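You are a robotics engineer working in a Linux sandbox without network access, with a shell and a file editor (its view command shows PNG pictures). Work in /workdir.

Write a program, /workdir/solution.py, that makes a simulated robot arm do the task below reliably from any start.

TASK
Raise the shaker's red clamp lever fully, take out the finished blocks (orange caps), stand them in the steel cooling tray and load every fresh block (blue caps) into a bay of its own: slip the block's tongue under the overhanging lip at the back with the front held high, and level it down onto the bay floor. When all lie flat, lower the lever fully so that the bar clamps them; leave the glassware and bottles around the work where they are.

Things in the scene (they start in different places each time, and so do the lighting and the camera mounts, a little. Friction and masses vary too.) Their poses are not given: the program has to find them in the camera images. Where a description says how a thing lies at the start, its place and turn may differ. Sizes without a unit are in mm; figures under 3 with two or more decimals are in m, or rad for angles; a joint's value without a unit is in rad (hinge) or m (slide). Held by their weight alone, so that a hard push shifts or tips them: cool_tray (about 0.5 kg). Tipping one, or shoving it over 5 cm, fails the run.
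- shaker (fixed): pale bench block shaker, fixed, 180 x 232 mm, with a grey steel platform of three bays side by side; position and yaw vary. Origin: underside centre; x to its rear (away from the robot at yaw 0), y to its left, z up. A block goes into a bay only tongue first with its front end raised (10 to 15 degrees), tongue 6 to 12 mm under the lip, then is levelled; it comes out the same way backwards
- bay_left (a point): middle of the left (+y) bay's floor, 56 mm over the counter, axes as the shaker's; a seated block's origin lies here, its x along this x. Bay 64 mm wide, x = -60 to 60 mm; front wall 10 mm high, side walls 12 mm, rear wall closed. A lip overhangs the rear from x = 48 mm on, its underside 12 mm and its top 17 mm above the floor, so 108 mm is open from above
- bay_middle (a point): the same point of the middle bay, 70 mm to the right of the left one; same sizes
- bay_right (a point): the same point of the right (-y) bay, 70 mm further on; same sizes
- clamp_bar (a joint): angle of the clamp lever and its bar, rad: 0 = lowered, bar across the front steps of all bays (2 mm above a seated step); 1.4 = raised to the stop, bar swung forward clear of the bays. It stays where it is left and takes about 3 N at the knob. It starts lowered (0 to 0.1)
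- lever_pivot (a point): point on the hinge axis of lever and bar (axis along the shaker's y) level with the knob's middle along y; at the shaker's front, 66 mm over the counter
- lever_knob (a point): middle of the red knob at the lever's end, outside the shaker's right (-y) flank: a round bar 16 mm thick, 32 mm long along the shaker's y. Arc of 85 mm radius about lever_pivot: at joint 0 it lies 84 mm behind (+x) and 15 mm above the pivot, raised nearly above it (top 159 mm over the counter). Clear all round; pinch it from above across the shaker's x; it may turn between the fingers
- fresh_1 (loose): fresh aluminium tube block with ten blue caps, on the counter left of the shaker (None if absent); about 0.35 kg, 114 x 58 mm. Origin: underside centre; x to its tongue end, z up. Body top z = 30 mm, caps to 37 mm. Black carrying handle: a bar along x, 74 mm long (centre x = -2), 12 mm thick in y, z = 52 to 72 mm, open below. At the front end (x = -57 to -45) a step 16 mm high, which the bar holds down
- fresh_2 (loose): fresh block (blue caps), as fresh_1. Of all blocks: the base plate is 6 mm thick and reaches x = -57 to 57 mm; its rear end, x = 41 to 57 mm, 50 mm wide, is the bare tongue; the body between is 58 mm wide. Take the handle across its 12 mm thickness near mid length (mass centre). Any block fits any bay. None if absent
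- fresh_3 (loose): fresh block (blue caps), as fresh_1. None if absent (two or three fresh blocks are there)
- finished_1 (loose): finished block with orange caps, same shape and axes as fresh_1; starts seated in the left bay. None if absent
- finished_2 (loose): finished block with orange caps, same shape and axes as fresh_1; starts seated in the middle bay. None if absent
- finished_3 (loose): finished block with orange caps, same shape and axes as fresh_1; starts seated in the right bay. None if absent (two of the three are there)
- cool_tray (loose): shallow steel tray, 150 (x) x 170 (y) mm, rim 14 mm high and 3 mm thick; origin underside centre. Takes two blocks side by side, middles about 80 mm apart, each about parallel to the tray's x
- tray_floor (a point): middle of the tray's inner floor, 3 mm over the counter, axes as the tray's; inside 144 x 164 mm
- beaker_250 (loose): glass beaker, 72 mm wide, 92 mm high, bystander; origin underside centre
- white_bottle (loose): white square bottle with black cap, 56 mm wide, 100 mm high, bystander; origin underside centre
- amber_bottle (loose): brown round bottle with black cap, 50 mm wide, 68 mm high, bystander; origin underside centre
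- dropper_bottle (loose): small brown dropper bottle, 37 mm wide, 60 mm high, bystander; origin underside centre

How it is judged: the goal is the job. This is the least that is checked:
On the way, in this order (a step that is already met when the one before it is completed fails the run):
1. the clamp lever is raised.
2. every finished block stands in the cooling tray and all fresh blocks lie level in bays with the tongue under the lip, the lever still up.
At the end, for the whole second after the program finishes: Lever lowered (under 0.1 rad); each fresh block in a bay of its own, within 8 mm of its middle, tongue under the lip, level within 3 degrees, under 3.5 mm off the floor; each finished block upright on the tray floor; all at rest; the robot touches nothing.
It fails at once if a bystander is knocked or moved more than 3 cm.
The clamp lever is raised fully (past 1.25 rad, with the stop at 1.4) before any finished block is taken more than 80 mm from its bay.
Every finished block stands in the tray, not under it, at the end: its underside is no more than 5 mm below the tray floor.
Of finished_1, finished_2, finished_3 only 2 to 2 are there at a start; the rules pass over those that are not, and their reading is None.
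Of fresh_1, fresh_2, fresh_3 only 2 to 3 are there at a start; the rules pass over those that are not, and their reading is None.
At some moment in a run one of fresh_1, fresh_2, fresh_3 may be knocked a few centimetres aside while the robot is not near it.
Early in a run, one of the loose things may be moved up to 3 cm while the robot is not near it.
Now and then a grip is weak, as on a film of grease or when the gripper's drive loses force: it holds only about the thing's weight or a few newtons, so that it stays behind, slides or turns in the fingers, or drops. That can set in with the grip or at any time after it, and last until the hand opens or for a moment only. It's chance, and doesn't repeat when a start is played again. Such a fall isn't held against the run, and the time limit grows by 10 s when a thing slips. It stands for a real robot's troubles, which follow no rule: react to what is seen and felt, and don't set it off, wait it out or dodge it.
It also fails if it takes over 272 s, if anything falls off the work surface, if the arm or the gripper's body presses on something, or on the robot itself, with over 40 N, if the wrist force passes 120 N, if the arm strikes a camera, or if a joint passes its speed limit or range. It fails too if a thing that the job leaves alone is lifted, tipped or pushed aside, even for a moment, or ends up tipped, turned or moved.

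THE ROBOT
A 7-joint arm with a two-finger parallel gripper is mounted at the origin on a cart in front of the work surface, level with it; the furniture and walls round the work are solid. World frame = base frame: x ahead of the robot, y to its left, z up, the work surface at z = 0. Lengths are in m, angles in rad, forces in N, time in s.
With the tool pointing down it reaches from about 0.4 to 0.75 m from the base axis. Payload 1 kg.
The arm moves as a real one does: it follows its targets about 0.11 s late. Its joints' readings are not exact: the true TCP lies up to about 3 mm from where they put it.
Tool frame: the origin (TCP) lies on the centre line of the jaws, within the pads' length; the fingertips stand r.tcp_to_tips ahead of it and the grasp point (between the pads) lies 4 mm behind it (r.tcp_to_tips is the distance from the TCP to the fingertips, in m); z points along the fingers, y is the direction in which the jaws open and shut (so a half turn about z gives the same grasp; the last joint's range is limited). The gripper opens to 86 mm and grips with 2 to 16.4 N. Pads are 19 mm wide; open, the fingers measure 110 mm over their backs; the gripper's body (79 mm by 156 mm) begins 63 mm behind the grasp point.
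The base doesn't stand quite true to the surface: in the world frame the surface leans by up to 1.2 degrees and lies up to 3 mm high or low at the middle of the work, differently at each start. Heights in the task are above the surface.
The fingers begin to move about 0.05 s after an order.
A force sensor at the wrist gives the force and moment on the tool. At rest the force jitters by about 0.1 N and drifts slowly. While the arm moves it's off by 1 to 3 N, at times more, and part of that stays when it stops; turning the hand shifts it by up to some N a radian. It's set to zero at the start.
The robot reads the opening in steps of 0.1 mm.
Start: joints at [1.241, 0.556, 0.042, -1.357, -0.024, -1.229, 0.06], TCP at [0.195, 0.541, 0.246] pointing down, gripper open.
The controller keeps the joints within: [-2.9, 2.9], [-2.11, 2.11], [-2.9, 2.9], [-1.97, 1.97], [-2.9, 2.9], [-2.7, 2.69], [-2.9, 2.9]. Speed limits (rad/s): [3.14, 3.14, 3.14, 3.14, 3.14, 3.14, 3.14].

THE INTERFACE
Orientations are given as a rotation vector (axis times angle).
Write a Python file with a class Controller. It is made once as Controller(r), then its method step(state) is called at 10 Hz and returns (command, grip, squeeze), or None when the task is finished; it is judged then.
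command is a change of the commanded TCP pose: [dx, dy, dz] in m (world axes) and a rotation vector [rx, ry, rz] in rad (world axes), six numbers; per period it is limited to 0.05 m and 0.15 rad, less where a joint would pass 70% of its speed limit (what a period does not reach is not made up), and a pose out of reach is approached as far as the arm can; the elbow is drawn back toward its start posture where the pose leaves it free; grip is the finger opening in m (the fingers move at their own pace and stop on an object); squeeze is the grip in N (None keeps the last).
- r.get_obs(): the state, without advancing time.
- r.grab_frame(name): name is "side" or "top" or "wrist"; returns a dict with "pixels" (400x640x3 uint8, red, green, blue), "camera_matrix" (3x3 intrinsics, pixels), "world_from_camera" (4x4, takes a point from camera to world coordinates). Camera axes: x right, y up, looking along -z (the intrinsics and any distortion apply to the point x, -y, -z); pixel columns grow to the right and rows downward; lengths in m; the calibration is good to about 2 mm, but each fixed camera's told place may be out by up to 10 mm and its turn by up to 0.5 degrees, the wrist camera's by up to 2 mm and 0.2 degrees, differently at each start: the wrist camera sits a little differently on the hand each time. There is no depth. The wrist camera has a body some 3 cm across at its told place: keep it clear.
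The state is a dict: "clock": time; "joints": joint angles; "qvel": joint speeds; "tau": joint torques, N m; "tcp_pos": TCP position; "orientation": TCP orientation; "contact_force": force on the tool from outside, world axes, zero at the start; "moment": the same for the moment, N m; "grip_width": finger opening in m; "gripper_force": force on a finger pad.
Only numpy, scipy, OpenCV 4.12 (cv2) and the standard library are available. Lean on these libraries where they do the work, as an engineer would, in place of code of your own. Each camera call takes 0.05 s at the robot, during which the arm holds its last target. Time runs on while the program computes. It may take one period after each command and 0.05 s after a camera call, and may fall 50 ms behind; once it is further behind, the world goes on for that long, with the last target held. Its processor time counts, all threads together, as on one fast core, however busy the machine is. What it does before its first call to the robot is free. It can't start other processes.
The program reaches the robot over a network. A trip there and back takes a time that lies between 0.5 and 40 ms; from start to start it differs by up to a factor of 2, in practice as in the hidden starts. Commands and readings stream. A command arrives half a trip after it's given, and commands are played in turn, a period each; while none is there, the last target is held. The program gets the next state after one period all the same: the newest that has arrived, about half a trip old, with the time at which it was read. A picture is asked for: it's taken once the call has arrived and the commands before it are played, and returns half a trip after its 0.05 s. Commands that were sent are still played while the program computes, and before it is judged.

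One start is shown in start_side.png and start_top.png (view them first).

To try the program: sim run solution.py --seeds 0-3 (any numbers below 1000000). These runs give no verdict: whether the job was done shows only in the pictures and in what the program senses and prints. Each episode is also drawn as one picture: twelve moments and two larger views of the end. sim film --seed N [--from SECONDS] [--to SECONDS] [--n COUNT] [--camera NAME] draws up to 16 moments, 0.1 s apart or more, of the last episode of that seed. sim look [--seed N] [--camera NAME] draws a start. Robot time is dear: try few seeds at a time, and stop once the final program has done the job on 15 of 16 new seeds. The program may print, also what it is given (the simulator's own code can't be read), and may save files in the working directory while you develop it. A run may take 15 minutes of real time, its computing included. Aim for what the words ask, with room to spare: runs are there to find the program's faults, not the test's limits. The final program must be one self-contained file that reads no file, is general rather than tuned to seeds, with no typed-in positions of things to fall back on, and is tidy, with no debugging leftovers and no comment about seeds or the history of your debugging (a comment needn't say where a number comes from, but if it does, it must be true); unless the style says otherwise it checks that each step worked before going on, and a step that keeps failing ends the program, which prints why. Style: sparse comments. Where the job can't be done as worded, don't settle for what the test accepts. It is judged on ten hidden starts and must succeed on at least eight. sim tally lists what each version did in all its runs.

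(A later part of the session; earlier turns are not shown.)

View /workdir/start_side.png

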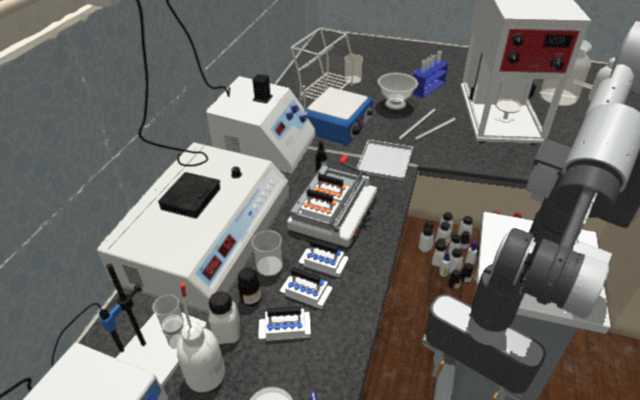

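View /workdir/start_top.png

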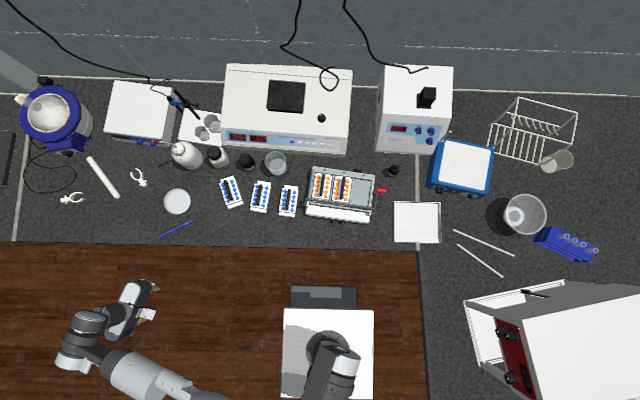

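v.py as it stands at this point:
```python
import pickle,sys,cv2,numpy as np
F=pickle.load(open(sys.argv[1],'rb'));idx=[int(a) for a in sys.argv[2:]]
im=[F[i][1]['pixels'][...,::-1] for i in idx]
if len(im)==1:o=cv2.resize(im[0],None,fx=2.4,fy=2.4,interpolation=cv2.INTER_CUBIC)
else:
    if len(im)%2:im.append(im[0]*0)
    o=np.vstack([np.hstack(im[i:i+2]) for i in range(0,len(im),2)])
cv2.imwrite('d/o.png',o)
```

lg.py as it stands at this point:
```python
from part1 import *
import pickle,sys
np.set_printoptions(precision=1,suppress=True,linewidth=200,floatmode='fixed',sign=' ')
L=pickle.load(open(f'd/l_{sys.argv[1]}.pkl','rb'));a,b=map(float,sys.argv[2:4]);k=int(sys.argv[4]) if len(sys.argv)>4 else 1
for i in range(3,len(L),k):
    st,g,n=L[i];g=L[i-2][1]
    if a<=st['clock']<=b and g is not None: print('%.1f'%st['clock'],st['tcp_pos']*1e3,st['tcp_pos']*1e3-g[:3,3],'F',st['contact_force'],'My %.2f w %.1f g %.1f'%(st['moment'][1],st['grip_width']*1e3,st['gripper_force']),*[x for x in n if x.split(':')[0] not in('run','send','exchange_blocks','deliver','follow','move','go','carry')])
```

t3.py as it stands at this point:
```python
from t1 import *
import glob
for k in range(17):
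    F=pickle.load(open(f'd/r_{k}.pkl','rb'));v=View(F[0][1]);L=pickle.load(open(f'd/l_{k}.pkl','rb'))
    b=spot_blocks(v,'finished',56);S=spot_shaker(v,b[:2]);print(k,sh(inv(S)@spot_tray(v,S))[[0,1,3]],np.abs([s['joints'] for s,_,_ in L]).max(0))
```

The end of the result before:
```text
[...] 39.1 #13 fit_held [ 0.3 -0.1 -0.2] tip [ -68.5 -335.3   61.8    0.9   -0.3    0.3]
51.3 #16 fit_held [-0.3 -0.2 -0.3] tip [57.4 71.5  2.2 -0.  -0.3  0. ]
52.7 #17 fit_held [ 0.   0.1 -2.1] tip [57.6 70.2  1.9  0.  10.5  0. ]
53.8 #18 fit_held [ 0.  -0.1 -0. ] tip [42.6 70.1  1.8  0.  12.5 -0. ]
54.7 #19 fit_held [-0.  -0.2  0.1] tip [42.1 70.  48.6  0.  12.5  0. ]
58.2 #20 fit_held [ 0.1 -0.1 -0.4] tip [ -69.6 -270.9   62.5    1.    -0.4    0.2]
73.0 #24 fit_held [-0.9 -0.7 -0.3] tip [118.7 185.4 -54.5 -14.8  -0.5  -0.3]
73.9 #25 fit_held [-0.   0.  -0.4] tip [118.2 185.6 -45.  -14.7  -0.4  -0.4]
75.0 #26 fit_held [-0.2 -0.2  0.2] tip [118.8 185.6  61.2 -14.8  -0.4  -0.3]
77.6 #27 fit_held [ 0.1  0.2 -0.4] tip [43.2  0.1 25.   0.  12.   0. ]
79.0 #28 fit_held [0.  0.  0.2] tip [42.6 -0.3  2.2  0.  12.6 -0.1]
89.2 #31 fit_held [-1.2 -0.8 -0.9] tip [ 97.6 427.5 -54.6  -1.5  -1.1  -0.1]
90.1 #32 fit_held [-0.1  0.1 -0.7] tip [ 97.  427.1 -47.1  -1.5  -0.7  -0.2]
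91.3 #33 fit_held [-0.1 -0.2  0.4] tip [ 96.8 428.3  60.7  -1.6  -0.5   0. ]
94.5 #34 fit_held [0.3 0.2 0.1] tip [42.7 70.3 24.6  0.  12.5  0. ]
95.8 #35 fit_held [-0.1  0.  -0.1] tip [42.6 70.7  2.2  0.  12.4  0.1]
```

```bash
cd /workdir; cat d/t_17.txt; python3 v.py d/r_17.pkl 8 9 10 26 24 25; python3 lg.py 17 31 34.5 1|cut -c1-130;python3 lg.py 17 74 78 2|cut -c1-130; sed -n 23,40p d/t_20.txt; python3 lg.py 19 138 141.5 1|cut -c1-130; python3 - <<'E'
import pickle,numpy as np
np.set_printoptions(precision=2,suppress=True)
for k in (4,8):
  L=pickle.load(open(f'd/l_{k}.pkl','rb'))
  for s,g,n in L[::5]:
    if abs(s['joints'][3])>1.93: print(k,s['clock'],s['tcp_pos']*1e3,g[:3,3],s['joints'],n[3:5])
E
```

View /workdir/d/o.png

```text
8.3 #2 fit_shaker [578.5 -18.9  60.5   6.2   0.1  -0.7] [-1.2  0.   2.8 -0.  -0.1  0.7] 0.74
9.7 #3 fit_shaker [579.1 -19.3  61.3   6.2   0.    0.2] [-1.7  0.5  2.  -0.  -0.  -0.2] 0.81
10.6 #4 fit_shaker [579.2 -19.1  60.8   6.1   0.1  -0.2] [-1.8  0.3  2.6  0.1 -0.1  0.2] 0.83
11.7 #5 lever_angle 0.07
25.1 #6 lever_angle 1.425
27.1 #7 fit_tray [ 483.3 -309.1    0.6    1.4    0.    -0.2] 0.94
29.0 #8 in_place finished -1 False [ -1.4 -69.6   3.5  -0.   -0.6  -2.3]
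29.0 #8 lean 0
31.7 #9 fit_held [-0.8 -0.2 -1. ] tip [ 55.9 -69.6   4.3  -0.   -1.    0. ]
33.3 #10 fit_held [ 0.4 -0.  -5.1] tip [ 58.9 -71.5   3.   -0.2   7.8  -0. ]
37.0 #11 in_place finished -1 False [  1.2 -69.7   3.   -0.4  -0.2  -2.1]
37.0 #11 lean 0
40.6 #12 fit_held [-0.7  0.5 -0.5] tip [ 58.3 -70.1   4.1  -0.3  -0.6  -0. ]
42.0 #13 fit_held [ 0.4 -0.1 -4.6] tip [ 58.6 -70.1   2.8  -0.1   8.3  -0. ]
45.7 #14 in_place finished -1 False [  1.1 -70.8   2.8   0.7   0.   -2.1]
45.7 #14 lean 0
48.2 #15 fit_held [-0.7  0.8 -1. ] tip [ 58.3 -70.6   4.6   0.7  -0.9   0.1]
49.7 #16 fit_held [ 0.4  0.1 -6. ] tip [ 59.  -71.8   3.   -0.1   6.9  -0.1]
54.1 #17 in_place finished -1 False [  1.7 -69.6   3.4  -0.2  -0.3  -2.5]
54.1 #17 lean 0
57.7 #18 fit_held [-0.5  0.  -1.1] tip [ 59.4 -70.4   4.6  -0.2  -1.2  -0.1]
59.1 #19 fit_held [ 0.7 -0.  -4.6] tip [ 58.9 -69.5   3.2  -0.1   8.2   0. ]
64.9 #20 in_place finished -1 False [  1.6 -69.7   3.6   0.2  -0.5  -2.6]
64.9 #20 lean 0
67.5 #21 fit_held [-0.6 -0.3 -1.3] tip [ 59.6 -70.9   4.8   0.3  -1.5  -0.1]
69.0 #22 fit_held [ 0.8 -0.  -3.9] tip [ 58.9 -70.3   3.2  -0.2   8.8  -0.1]
70.2 #23 fit_held [ 0.1 -0.   0.3] tip [ 43.6 -70.5   3.    0.   12.6  -0. ]
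71.1 #24 fit_held [-0.1 -0.2  0. ] tip [ 43.4 -70.3  46.7  -0.   12.7  -0. ]
74.3 #25 fit_held [ 0.2  0.  -0.1] tip [ -71.1 -325.4   63.7   -4.7    0.    -0.9]
74.3 #25 fit_tray [ 486.  -309.9    0.5    1.6    0.1   -0.2] 0.46
79.6 #26 in_place finished -1 False [-124.5 -326.2  -41.5   -4.9   -0.5   -2.1]
31.0 [583.3 -88.9 117.3] [ 0.3  0.1  0.1] F [ 0.2  0.0  0.7] My -0.02 w 37.9 g 0.0 take:12 pinch:2 wait:2
31.1 [583.5 -89.0 116.9] [ 0.4  0.0 -0.3] F [ 0.3  0.2  0.7] My -0.02 w 37.9 g 0.0 take:12 pinch:3 fingers:2 wait:2
31.2 [583.5 -89.0 117.0] [ 0.4 -0.0 -0.1] F [ 0.4  0.2  0.9] My -0.02 w 37.3 g 0.0 take:12 pinch:3 fingers:2 wait:2
31.3 [583.4 -89.0 117.0] [ 0.3 -0.0 -0.2] F [ 0.4  0.1  0.7] My -0.02 w 24.0 g 0.0 take:12 pinch:3 fingers:5 wait:2
31.4 [583.5 -89.0 117.4] [ 0.4 -0.0  0.2] F [-0.0 -1.0  0.9] My 0.07 w 12.1 g 16.3 take:12 pinch:3 fingers:5 wait:2
31.5 [583.5 -89.0 117.4] [ 0.4 -0.0  0.2] F [ 0.3  1.0  1.2] My -0.07 w 12.1 g 16.3 take:15 check_hold:3 wait:2
31.6 [583.5 -88.9 117.3] [ 0.4  0.1  0.2] F [ 0.1  1.1  3.5] My 0.00 w 12.1 g 16.3 take:15 check_hold:3 wait:2
31.7 [583.5 -88.8 117.3] [ 0.4  0.2  0.1] F [ 0.3  1.2  4.4] My 0.01 w 12.1 g 16.3 take:20 unhook:2
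31.9 [583.5 -88.8 117.2] [ 0.4  0.2  0.1] F [-0.1  1.5  5.7] My 0.02 w 12.1 g 16.3 take:20 unhook:2
32.0 [583.4 -88.4 117.1] [-0.2  0.6  0.2] F [-0.5  1.4  7.7] My -0.07 w 12.2 g 16.3 take:20 unhook:2
32.1 [583.7 -88.6 117.1] [-1.0  0.4  0.7] F [-1.4  1.6 11.1] My 0.07 w 12.2 g 16.3 take:20 unhook:3
32.2 [583.7 -88.7 117.0] [-1.4  0.4  1.0] F [-2.7  2.6 13.2] My 0.30 w 12.2 g 16.3 take:20 unhook:3
32.3 [583.7 -88.9 117.1] [-1.8  0.2  0.7] F [-2.1  2.4 11.7] My 0.27 w 12.2 g 16.3 take:20 unhook:3
32.4 [584.0 -89.7 117.2] [-2.4 -0.7 -0.0] F [-1.2  1.9  8.1] My 0.12 w 12.1 g 16.3 take:20 unhook:3
32.5 [584.4 -90.8 117.5] [-3.5 -2.0 -1.0] F [-0.8  1.5  5.9] My 0.08 w 11.9 g 16.4 take:20 unhook:3
32.6 [584.8 -91.1 117.8] [-4.8 -2.5 -2.2] F [-1.8  1.2  3.8] My 0.12 w 11.9 g 16.4 take:20 unhook:3
32.7 [586.7 -91.0 118.6] [-4.7 -2.6 -3.2] F [-1.1  0.4  2.6] My -0.03 w 11.9 g 16.4 take:20 unhook:3
32.8 [588.8 -90.9 120.0] [-4.5 -2.6 -3.3] F [-1.1  1.0  2.9] My -0.04 w 11.9 g 16.4 take:20 unhook:3
32.9 [590.7 -90.7 121.5] [-4.3 -2.6 -3.5] F [-1.1  0.7  3.7] My -0.04 w 11.9 g 16.4 take:20 unhook:3
33.0 [592.3 -90.6 122.7] [-4.0 -2.6 -3.5] F [-0.9  0.5  3.5] My -0.03 w 11.9 g 16.4 take:20 unhook:3
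33.1 [593.4 -90.5 123.6] [-3.9 -2.7 -3.5] F [-0.8  1.0  3.5] My -0.01 w 11.9 g 16.4 take:20 unhook:4 check_hold:3 wait:2
33.2 [594.2 -90.4 124.2] [-3.4 -2.6 -3.2] F [-1.4 -0.3  1.4] My 0.11 w 11.9 g 16.4 take:20 unhook:4 check_hold:3 wait:2
33.3 [594.6 -90.2 124.5] [-3.1 -2.4 -2.8] F [-1.8 -1.3 -0.7] My 0.19 w 11.9 g 16.4 take:20 unhook:6
33.5 [594.8 -88.8 124.8] [-2.9 -0.9 -2.6] F [-3.1 -1.1 -1.6] My 0.50 w 11.9 g 16.4 take:20 unhook:6
33.6 [594.8 -88.8 124.8] [-2.7 -0.9 -2.3] F [-3.5 -1.0 -1.2] My 0.60 w 11.9 g 16.4 take:20 unhook:6
33.7 [594.7 -88.8 124.6] [-2.1 -0.9 -1.9] F [-6.9 -0.2  2.9] My 1.37 w 11.9 g 16.4 put_down:6
33.8 [594.3 -88.7 124.2] [-1.6 -0.6 -1.4] F [-7.2 -0.8  3.6] My 1.42 w 11.9 g 16.4 put_down:6
33.9 [594.1 -88.7 124.0] [-1.8 -0.5 -1.1] F [-7.1 -0.8  4.4] My 1.47 w 11.9 g 16.4 put_down:6
34.0 [594.0 -88.6 123.8] [-1.9 -0.5  0.2] F [-7.9 -0.6  6.7] My 1.65 w 11.9 g 16.4 put_down:6
34.1 [593.8 -88.6 123.7] [-2.1 -0.5  2.2] F [-8.9 -0.2  9.0] My 1.87 w 11.9 g 16.4 let_go:4 wait:2
34.2 [593.7 -88.6 123.5] [-2.2 -0.5  4.9] F [-10.3   0.3  11.8] My 2.12 w 11.9 g 16.4 let_go:4 wait:2
34.3 [593.6 -88.6 123.4] [-2.3 -0.5  4.9] F [-10.5   0.4  12.8] My 2.22 w 11.9 g 16.4 let_go:5
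34.4 [593.6 -88.6 123.4] [-2.3 -0.5  4.9] F [-10.7   0.4  13.0] My 2.24 w 11.9 g 16.4 let_go:5
34.5 [593.6 -88.6 123.4] [-1.5 -0.3  3.2] F [-10.3   0.2  12.4] My 2.12 w 11.9 g 16.4 let_go:6 fingers:2 wait:2
74.1 [ 489.4 -348.9  176.0] [ 3.3  1.9  1.4] F [ 0.2 -0.5 -2.7] My -0.10 w 11.9 g 16.4 stand_in_tray:11 check_hold:3 wait:2
74.3 [ 484.8 -352.8  175.7] [ 1.3  0.3  1.1] F [ 0.5  0.2 -2.4] My -0.14 w 11.9 g 16.4 stand_in_tray:17
74.7 [ 485.4 -353.1  175.6] [ 0.7  0.1  3.7] F [ 0.6  0.4 -2.5] My -0.12 w 11.9 g 16.4 stand_in_tray:17
74.9 [ 487.6 -354.8  164.7] [-2.8 -1.1  6.6] F [ 0.3  0.9 -2.2] My -0.11 w 11.9 g 16.4 stand_in_tray:17
75.1 [ 491.3 -354.3  150.0] [-2.8 -0.3  0.8] F [ 0.4  0.3 -3.0] My -0.16 w 11.9 g 16.4 stand_in_tray:18
75.3 [ 494.0 -355.8  148.4] [ 0.2 -1.7  2.8] F [ 0.2  0.3 -2.5] My -0.13 w 11.9 g 16.4 stand_in_tray:18
75.5 [ 496.3 -355.8  141.2] [ 3.3 -1.7  5.2] F [ 0.6 -0.2 -1.8] My -0.14 w 11.9 g 16.4 stand_in_tray:18
75.7 [ 494.4 -353.7  126.6] [ 2.6  0.5  3.9] F [-0.1 -0.5 -2.1] My -0.13 w 11.9 g 16.4 stand_in_tray:18
75.9 [ 493.4 -352.7  111.1] [ 3.0  1.6  3.8] F [ 0.2  0.4 -2.2] My -0.15 w 11.9 g 16.4 stand_in_tray:18
76.1 [ 491.1 -353.5   95.7] [ 2.1  0.9  3.8] F [ 1.0 -0.0 -2.5] My -0.14 w 11.9 g 16.4 stand_in_tray:18
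76.3 [ 489.7 -353.6   81.9] [ 1.8  0.9  3.4] F [ 0.6  0.5 -2.2] My -0.15 w 11.9 g 16.4 stand_in_tray:18
76.5 [ 488.5 -353.9   71.7] [ 1.5  0.6  2.6] F [ 0.1  0.3 -2.4] My -0.14 w 11.9 g 16.4 stand_in_tray:18
76.7 [ 489.2 -354.9   70.1] [ 2.5 -0.4  4.7] F [-0.8  2.8  8.8] My 0.16 w 11.9 g 16.4 let_go:4 wait:2
76.9 [ 489.2 -354.9   70.1] [ 2.5 -0.3  5.0] F [-1.0  3.0  9.6] My 0.24 w 11.9 g 16.4 let_go:5
77.1 [ 489.2 -354.9   70.1] [ 1.7 -0.2  3.2] F [-1.0  3.1  9.7] My 0.21 w 11.9 g 16.4 let_go:6 fingers:2 wait:2
77.3 [ 487.8 -354.7   67.9] [-0.7  0.1 -0.7] F [-0.7  0.7 -0.1] My 0.03 w 25.9 g 0.0 let_go:6 fingers:5 wait:2
77.5 [ 489.0 -355.0   68.4] [ 0.5 -0.2 -0.3] F [ 0.7  0.1  0.4] My -0.09 w 37.8 g 0.0 let_go:6 fingers:5 wait:2
77.7 [ 488.8 -354.7   68.7] [ 0.3  0.1  0.1] F [ 0.2  0.3  0.2] My -0.08 w 37.9 g 0.0 let_go:7
77.9 [ 485.5 -353.0   74.8] [-4.1  1.7 -6.8] F [ 0.5  0.5 -1.1] My -0.06 w 37.9 g 0.0 let_go:7
57.1 #20 fit_tray [ 449.8 -332.7    6.1   -3.5   -0.2   -0.6] 0.61
62.6 #21 in_place finished 1 True [ 1.1 36.1  3.1 -0.2 -0.7 -0.3]
66.7 #22 in_place fresh 0 False [ 55.6 308.8 -56.3  -7.3  -1.2  -0.6]
66.7 #22 lean 0
69.3 #23 fit_held [-1.4 -0.3 -0.9] tip [111.6 301.6 -55.5  -7.4  -0.9   0.1]
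70.2 #24 fit_held [-1.9 -8.1  0.4] tip [108.7 299.8 -56.4  -7.4   0.5  -0.1]
72.8 #25 in_place fresh 0 False [ 54.1 308.5 -55.9  -7.5  -1.3  -0.1]
72.8 #25 lean 0
75.4 #26 fit_held [-1.4 -0.4 -0.6] tip [110.  300.9 -55.6  -7.6  -0.7   0.1]
76.3 #27 fit_held [-0.2 -0.1 -0.9] tip [109.9 300.3 -46.9  -7.6  -0.8  -0.1]
77.5 #28 fit_held [-0.5 -0.5 -0.1] tip [110.1 299.6  64.7  -7.6  -1.    0.1]
80.4 #29 fit_held [ 1.2 -1.2 -5.6] tip [50.4 -0.2 27.9 -0.1  6.8  0. ]
81.5 #30 fit_held [ 0.5 -0.9 -6.4] tip [50.7  0.1 28.1 -0.1  6.1  0. ]
87.7 #31 in_place fresh 0 False [-10.7  -1.3   6.   -0.2   4.3  -1.1]
87.7 #31 lean 0
93.2 #32 fit_held [-0.2 -0.6  0.2] tip [45.9 -1.5  1.1 -0.3  4.3 -1.1]
94.9 #33 fit_held [-0.   0.  -0.2] tip [57.7 -1.   3.5 -0.1 12.1 -0.1]
96.0 #34 fit_held [-0.   0.  -0.3] tip [44.5 -1.1  3.7 -0.1 12.  -0. ]
138.1 [ 590.0 -186.0  100.9] [ 0.0 -0.1  2.3] F [-3.4 -3.1  3.9] My 0.62 w 15.8 g 10.0 set_lever:11 swing:15
138.2 [ 591.3 -185.8   97.0] [ 0.1 -0.1  2.0] F [-3.0 -3.6  3.9] My 0.58 w 15.8 g 10.0 set_lever:11 swing:15
138.3 [ 592.3 -185.8   93.5] [ 0.1 -0.1  1.8] F [-3.3 -3.2  3.9] My 0.55 w 15.8 g 10.0 set_lever:11 swing:15
138.4 [ 592.9 -185.7   90.5] [ 0.0 -0.1  1.5] F [-3.1 -3.6  5.3] My 0.53 w 15.8 g 10.0 set_lever:11 swing:15
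138.5 [ 593.0 -185.7   90.3] [-0.4 -0.2  3.3] F [-6.0 -2.0 13.7] My 1.01 w 15.8 g 10.0 set_lever:11 swing:15
138.6 [ 593.0 -185.7   90.3] [-0.7 -0.2  4.5] F [-7.3 -1.3 16.2] My 1.29 w 15.8 g 10.0 set_lever:11 swing:17
138.7 [ 593.0 -185.7   90.2] [-0.7 -0.2  4.9] F [-8.2 -1.1 17.6] My 1.43 w 15.8 g 10.0 set_lever:11 swing:17
138.8 [ 593.0 -185.7   90.2] [-0.8 -0.2  5.1] F [-8.6 -0.8 18.4] My 1.51 w 15.8 g 10.0 set_lever:11 swing:17
138.9 [ 593.0 -185.7   90.2] [-0.9 -0.2  5.6] F [-9.1 -0.7 19.0] My 1.62 w 15.8 g 10.0 set_lever:11 swing:17
139.0 [ 593.0 -185.7   90.1] [-1.0 -0.2  6.4] F [-9.8 -0.2 20.1] My 1.81 w 15.8 g 10.0 set_lever:11 swing:17
139.1 [ 593.0 -186.0   88.2] [-1.2 -0.5  5.7] F [-9.3 -0.7 18.1] My 1.68 w 15.8 g 10.0 set_lever:11 swing:17
139.2 [ 593.1 -186.1   87.1] [-1.4 -0.7  5.9] F [-10.0  -0.7  18.4] My 1.81 w 15.8 g 10.0 set_lever:11 swing:17
139.3 [ 593.1 -186.3   85.7] [-1.6 -0.9  5.9] F [-10.2  -0.8  18.1] My 1.86 w 15.8 g 10.0 set_lever:11 swing:17
139.4 [ 593.1 -186.5   84.4] [-1.8 -1.1  5.9] F [-10.7  -0.5  17.7] My 1.94 w 15.8 g 10.0 set_lever:11 swing:17
139.5 [ 593.1 -186.7   83.0] [-2.0 -1.3  6.0] F [-11.1  -0.8  17.9] My 2.01 w 15.8 g 10.0 set_lever:11 swing:17
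139.6 [ 593.1 -186.8   81.7] [-2.1 -1.4  6.0] F [-11.7  -0.8  17.5] My 2.09 w 15.8 g 10.0 set_lever:11 swing:17
139.7 [ 593.1 -187.0   80.7] [-2.2 -1.6  6.0] F [-12.3  -0.8  17.5] My 2.16 w 15.8 g 10.0 set_lever:11 swing:17
139.8 [ 593.1 -187.1   79.8] [-2.3 -1.7  5.9] F [-12.4  -1.0  18.0] My 2.23 w 15.8 g 10.0 set_lever:11 swing:17
139.9 [ 593.2 -187.2   79.1] [-2.3 -1.8  5.8] F [-12.4  -1.1  17.6] My 2.19 w 15.8 g 10.0 set_lever:14 let_go:4 wait:2
140.0 [ 593.2 -187.3   78.7] [-2.3 -1.9  5.6] F [-12.3  -1.0  17.8] My 2.19 w 15.8 g 10.0 set_lever:14 let_go:4 wait:2
140.1 [ 593.2 -187.3   78.6] [-2.3 -1.9  5.5] F [-12.5  -0.9  17.7] My 2.19 w 15.8 g 10.0 set_lever:14 let_go:5
140.2 [ 593.2 -187.3   78.5] [-2.3 -1.9  5.4] F [-12.3  -0.9  17.7] My 2.19 w 15.8 g 10.0 set_lever:14 let_go:5
140.3 [ 593.2 -187.3   78.5] [-1.5 -1.3  3.5] F [-12.4  -0.5  18.1] My 2.17 w 15.8 g 10.0 set_lever:14 let_go:6 fingers:2 wait:2
140.4 [ 593.4 -187.4   78.2] [-0.4 -0.6  1.3] F [-9.0 -1.9  9.2] My 1.54 w 16.4 g 4.2 set_lever:14 let_go:6 fingers:2 wait:2
140.5 [ 597.3 -184.9   75.4] [ 3.4  1.9 -1.6] F [-0.9 -2.0  0.2] My -0.01 w 29.9 g 0.0 set_lever:14 let_go:6 fingers:5 wait:2
140.6 [ 599.6 -184.3   77.1] [ 5.7  2.5  0.1] F [ 0.4 -2.3  1.4] My -0.16 w 37.0 g 0.0 set_lever:14 let_go:6 fingers:5 wait:2
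140.7 [ 595.9 -185.9   75.6] [ 2.1  0.8 -1.4] F [-0.7 -1.9  0.1] My -0.02 w 37.8 g 0.0 set_lever:14 let_go:6 fingers:5 wait:2
140.8 [ 596.2 -185.6   76.1] [ 2.3  1.1 -0.9] F [-0.3 -1.6  0.8] My -0.06 w 37.9 g 0.0 set_lever:14 let_go:7
140.9 [ 594.0 -185.7   75.1] [ 0.2  1.0 -1.8] F [-0.9 -1.8  0.6] My -0.02 w 37.9 g 0.0 set_lever:14 let_go:7
141.0 [ 592.6 -186.3   76.6] [-1.3  0.4 -4.0] F [-1.3 -2.1  0.0] My -0.03 w 37.9 g 0.0 set_lever:14 let_go:7
141.1 [ 590.8 -185.8   83.4] [-3.2  0.9 -6.5] F [-1.0 -3.0 -0.2] My -0.05 w 37.9 g 0.0 set_lever:14 let_go:7
141.2 [ 590.7 -185.6   95.0] [-3.2  1.1 -7.0] F [-1.2 -2.2  0.1] My -0.03 w 37.9 g 0.0 set_lever:14 let_go:7
141.3 [ 592.8 -186.3  109.1] [-1.3  0.4 -4.9] F [-1.1 -2.0  0.6] My -0.04 w 37.9 g 0.0 set_lever:14 let_go:7
141.4 [ 593.6 -186.6  120.2] [-0.5  0.1 -3.1] F [-0.9 -2.2  0.4] My -0.04 w 37.9 g 0.0 set_lever:2 read_lever:2 travel:4
141.5 [ 594.0 -186.6  126.3] [-0.1  0.1 -0.7] F [-0.6 -2.1  0.8] My -0.04 w 37.9 g 0.0 set_lever:2 read_lever:2 travel:4
4 54.6333 [ 456.44 -248.77  168.18] [ 450.75 -247.57  167.51] [-0.68  0.38  0.12 -1.95  0.38 -0.52 -0.94] ['stand_in_tray:17', 'go:1']
4 55.3083 [ 431.45 -240.05  155.27] [ 410.49 -233.46  137.4 ] [-0.52  0.42 -0.15 -1.96  0.68 -0.52 -1.25] ['stand_in_tray:17', 'go:1']
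4 55.8083 [ 411.25 -232.11  135.04] [ 413.46 -232.39  123.59] [-0.35  0.52 -0.44 -1.96  1.01 -0.6  -1.59] ['stand_in_tray:18', 'go:1']
4 56.3083 [ 421.28 -231.64  106.29] [ 428.76 -231.86   90.23] [-0.37  0.58 -0.4  -1.96  1.09 -0.56 -1.66] ['stand_in_tray:18', 'go:1']
4 56.8083 [ 434.5  -229.47   71.22] [ 441.5  -231.41   62.46] [-0.42  0.65 -0.32 -1.96  1.18 -0.5  -1.75] ['stand_in_tray:18', 'go:1']
4 57.3083 [ 443.87 -230.88   58.9 ] [ 443.65 -231.34   56.99] [-0.43  0.67 -0.29 -1.95  1.22 -0.47 -1.79] ['stand_in_tray:19', 'move:4']
4 57.8083 [ 445.64 -231.51   54.15] [ 444.86 -231.29   52.92] [-0.44  0.68 -0.28 -1.95  1.24 -0.47 -1.81] ['let_go:1', 'fingers:2']
4 58.3083 [ 445.18 -230.91   51.83] [ 439.45 -231.48   64.7 ] [-0.44  0.69 -0.28 -1.95  1.24 -0.46 -1.81] ['let_go:2', 'move:4']
4 58.8083 [ 428.88 -231.98   90.06] [ 423.67 -232.06   99.32] [-0.37  0.63 -0.4  -1.95  1.17 -0.55 -1.73] ['inspect:5', 'travel:6']
8 53.9917 [ 450.09 -247.86  168.07] [ 436.52 -245.44  157.06] [-0.66  0.38  0.1  -1.94  0.32 -0.55 -0.88] ['stand_in_tray:17', 'go:1']
8 54.4917 [ 416.47 -242.    143.91] [ 411.9  -240.76  136.34] [-0.47  0.45 -0.24 -1.96  0.74 -0.54 -1.33] ['stand_in_tray:18', 'go:1']
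8 54.9917 [ 414.25 -241.42  127.42] [ 421.88 -240.4   112.73] [-0.44  0.5  -0.29 -1.96  0.85 -0.54 -1.44] ['stand_in_tray:18', 'go:1']
8 55.4917 [ 428.45 -239.64   92.83] [ 436.66 -239.88   77.79] [-0.47  0.57 -0.23 -1.96  0.93 -0.47 -1.51] ['stand_in_tray:18', 'go:1']
8 55.9917 [ 438.96 -237.82   62.54] [ 444.25 -239.61   59.85] [-0.51  0.63 -0.17 -1.96  0.99 -0.41 -1.58] ['stand_in_tray:18', 'go:1']
8 56.4917 [ 443.91 -239.27   57.8 ] [ 445.61 -239.56   54.88] [-0.52  0.64 -0.16 -1.96  1.01 -0.4  -1.59] ['stand_in_tray:19', 'move:4']
8 56.9917 [ 445.28 -239.57   52.58] [ 445.98 -239.55   53.53] [-0.52  0.65 -0.15 -1.96  1.02 -0.39 -1.61] ['let_go:1', 'fingers:5']
8 57.4917 [ 441.2  -237.99   57.67] [ 431.55 -240.06   87.64] [-0.51  0.64 -0.17 -1.96  1.01 -0.41 -1.6 ] ['let_go:2', 'move:4']
8 57.9917 [ 422.27 -238.18   97.99] [ 423.66 -240.55  106.55] [-0.43  0.57 -0.29 -1.96  0.93 -0.51 -1.5 ] ['inspect:5', 'travel:6']
```

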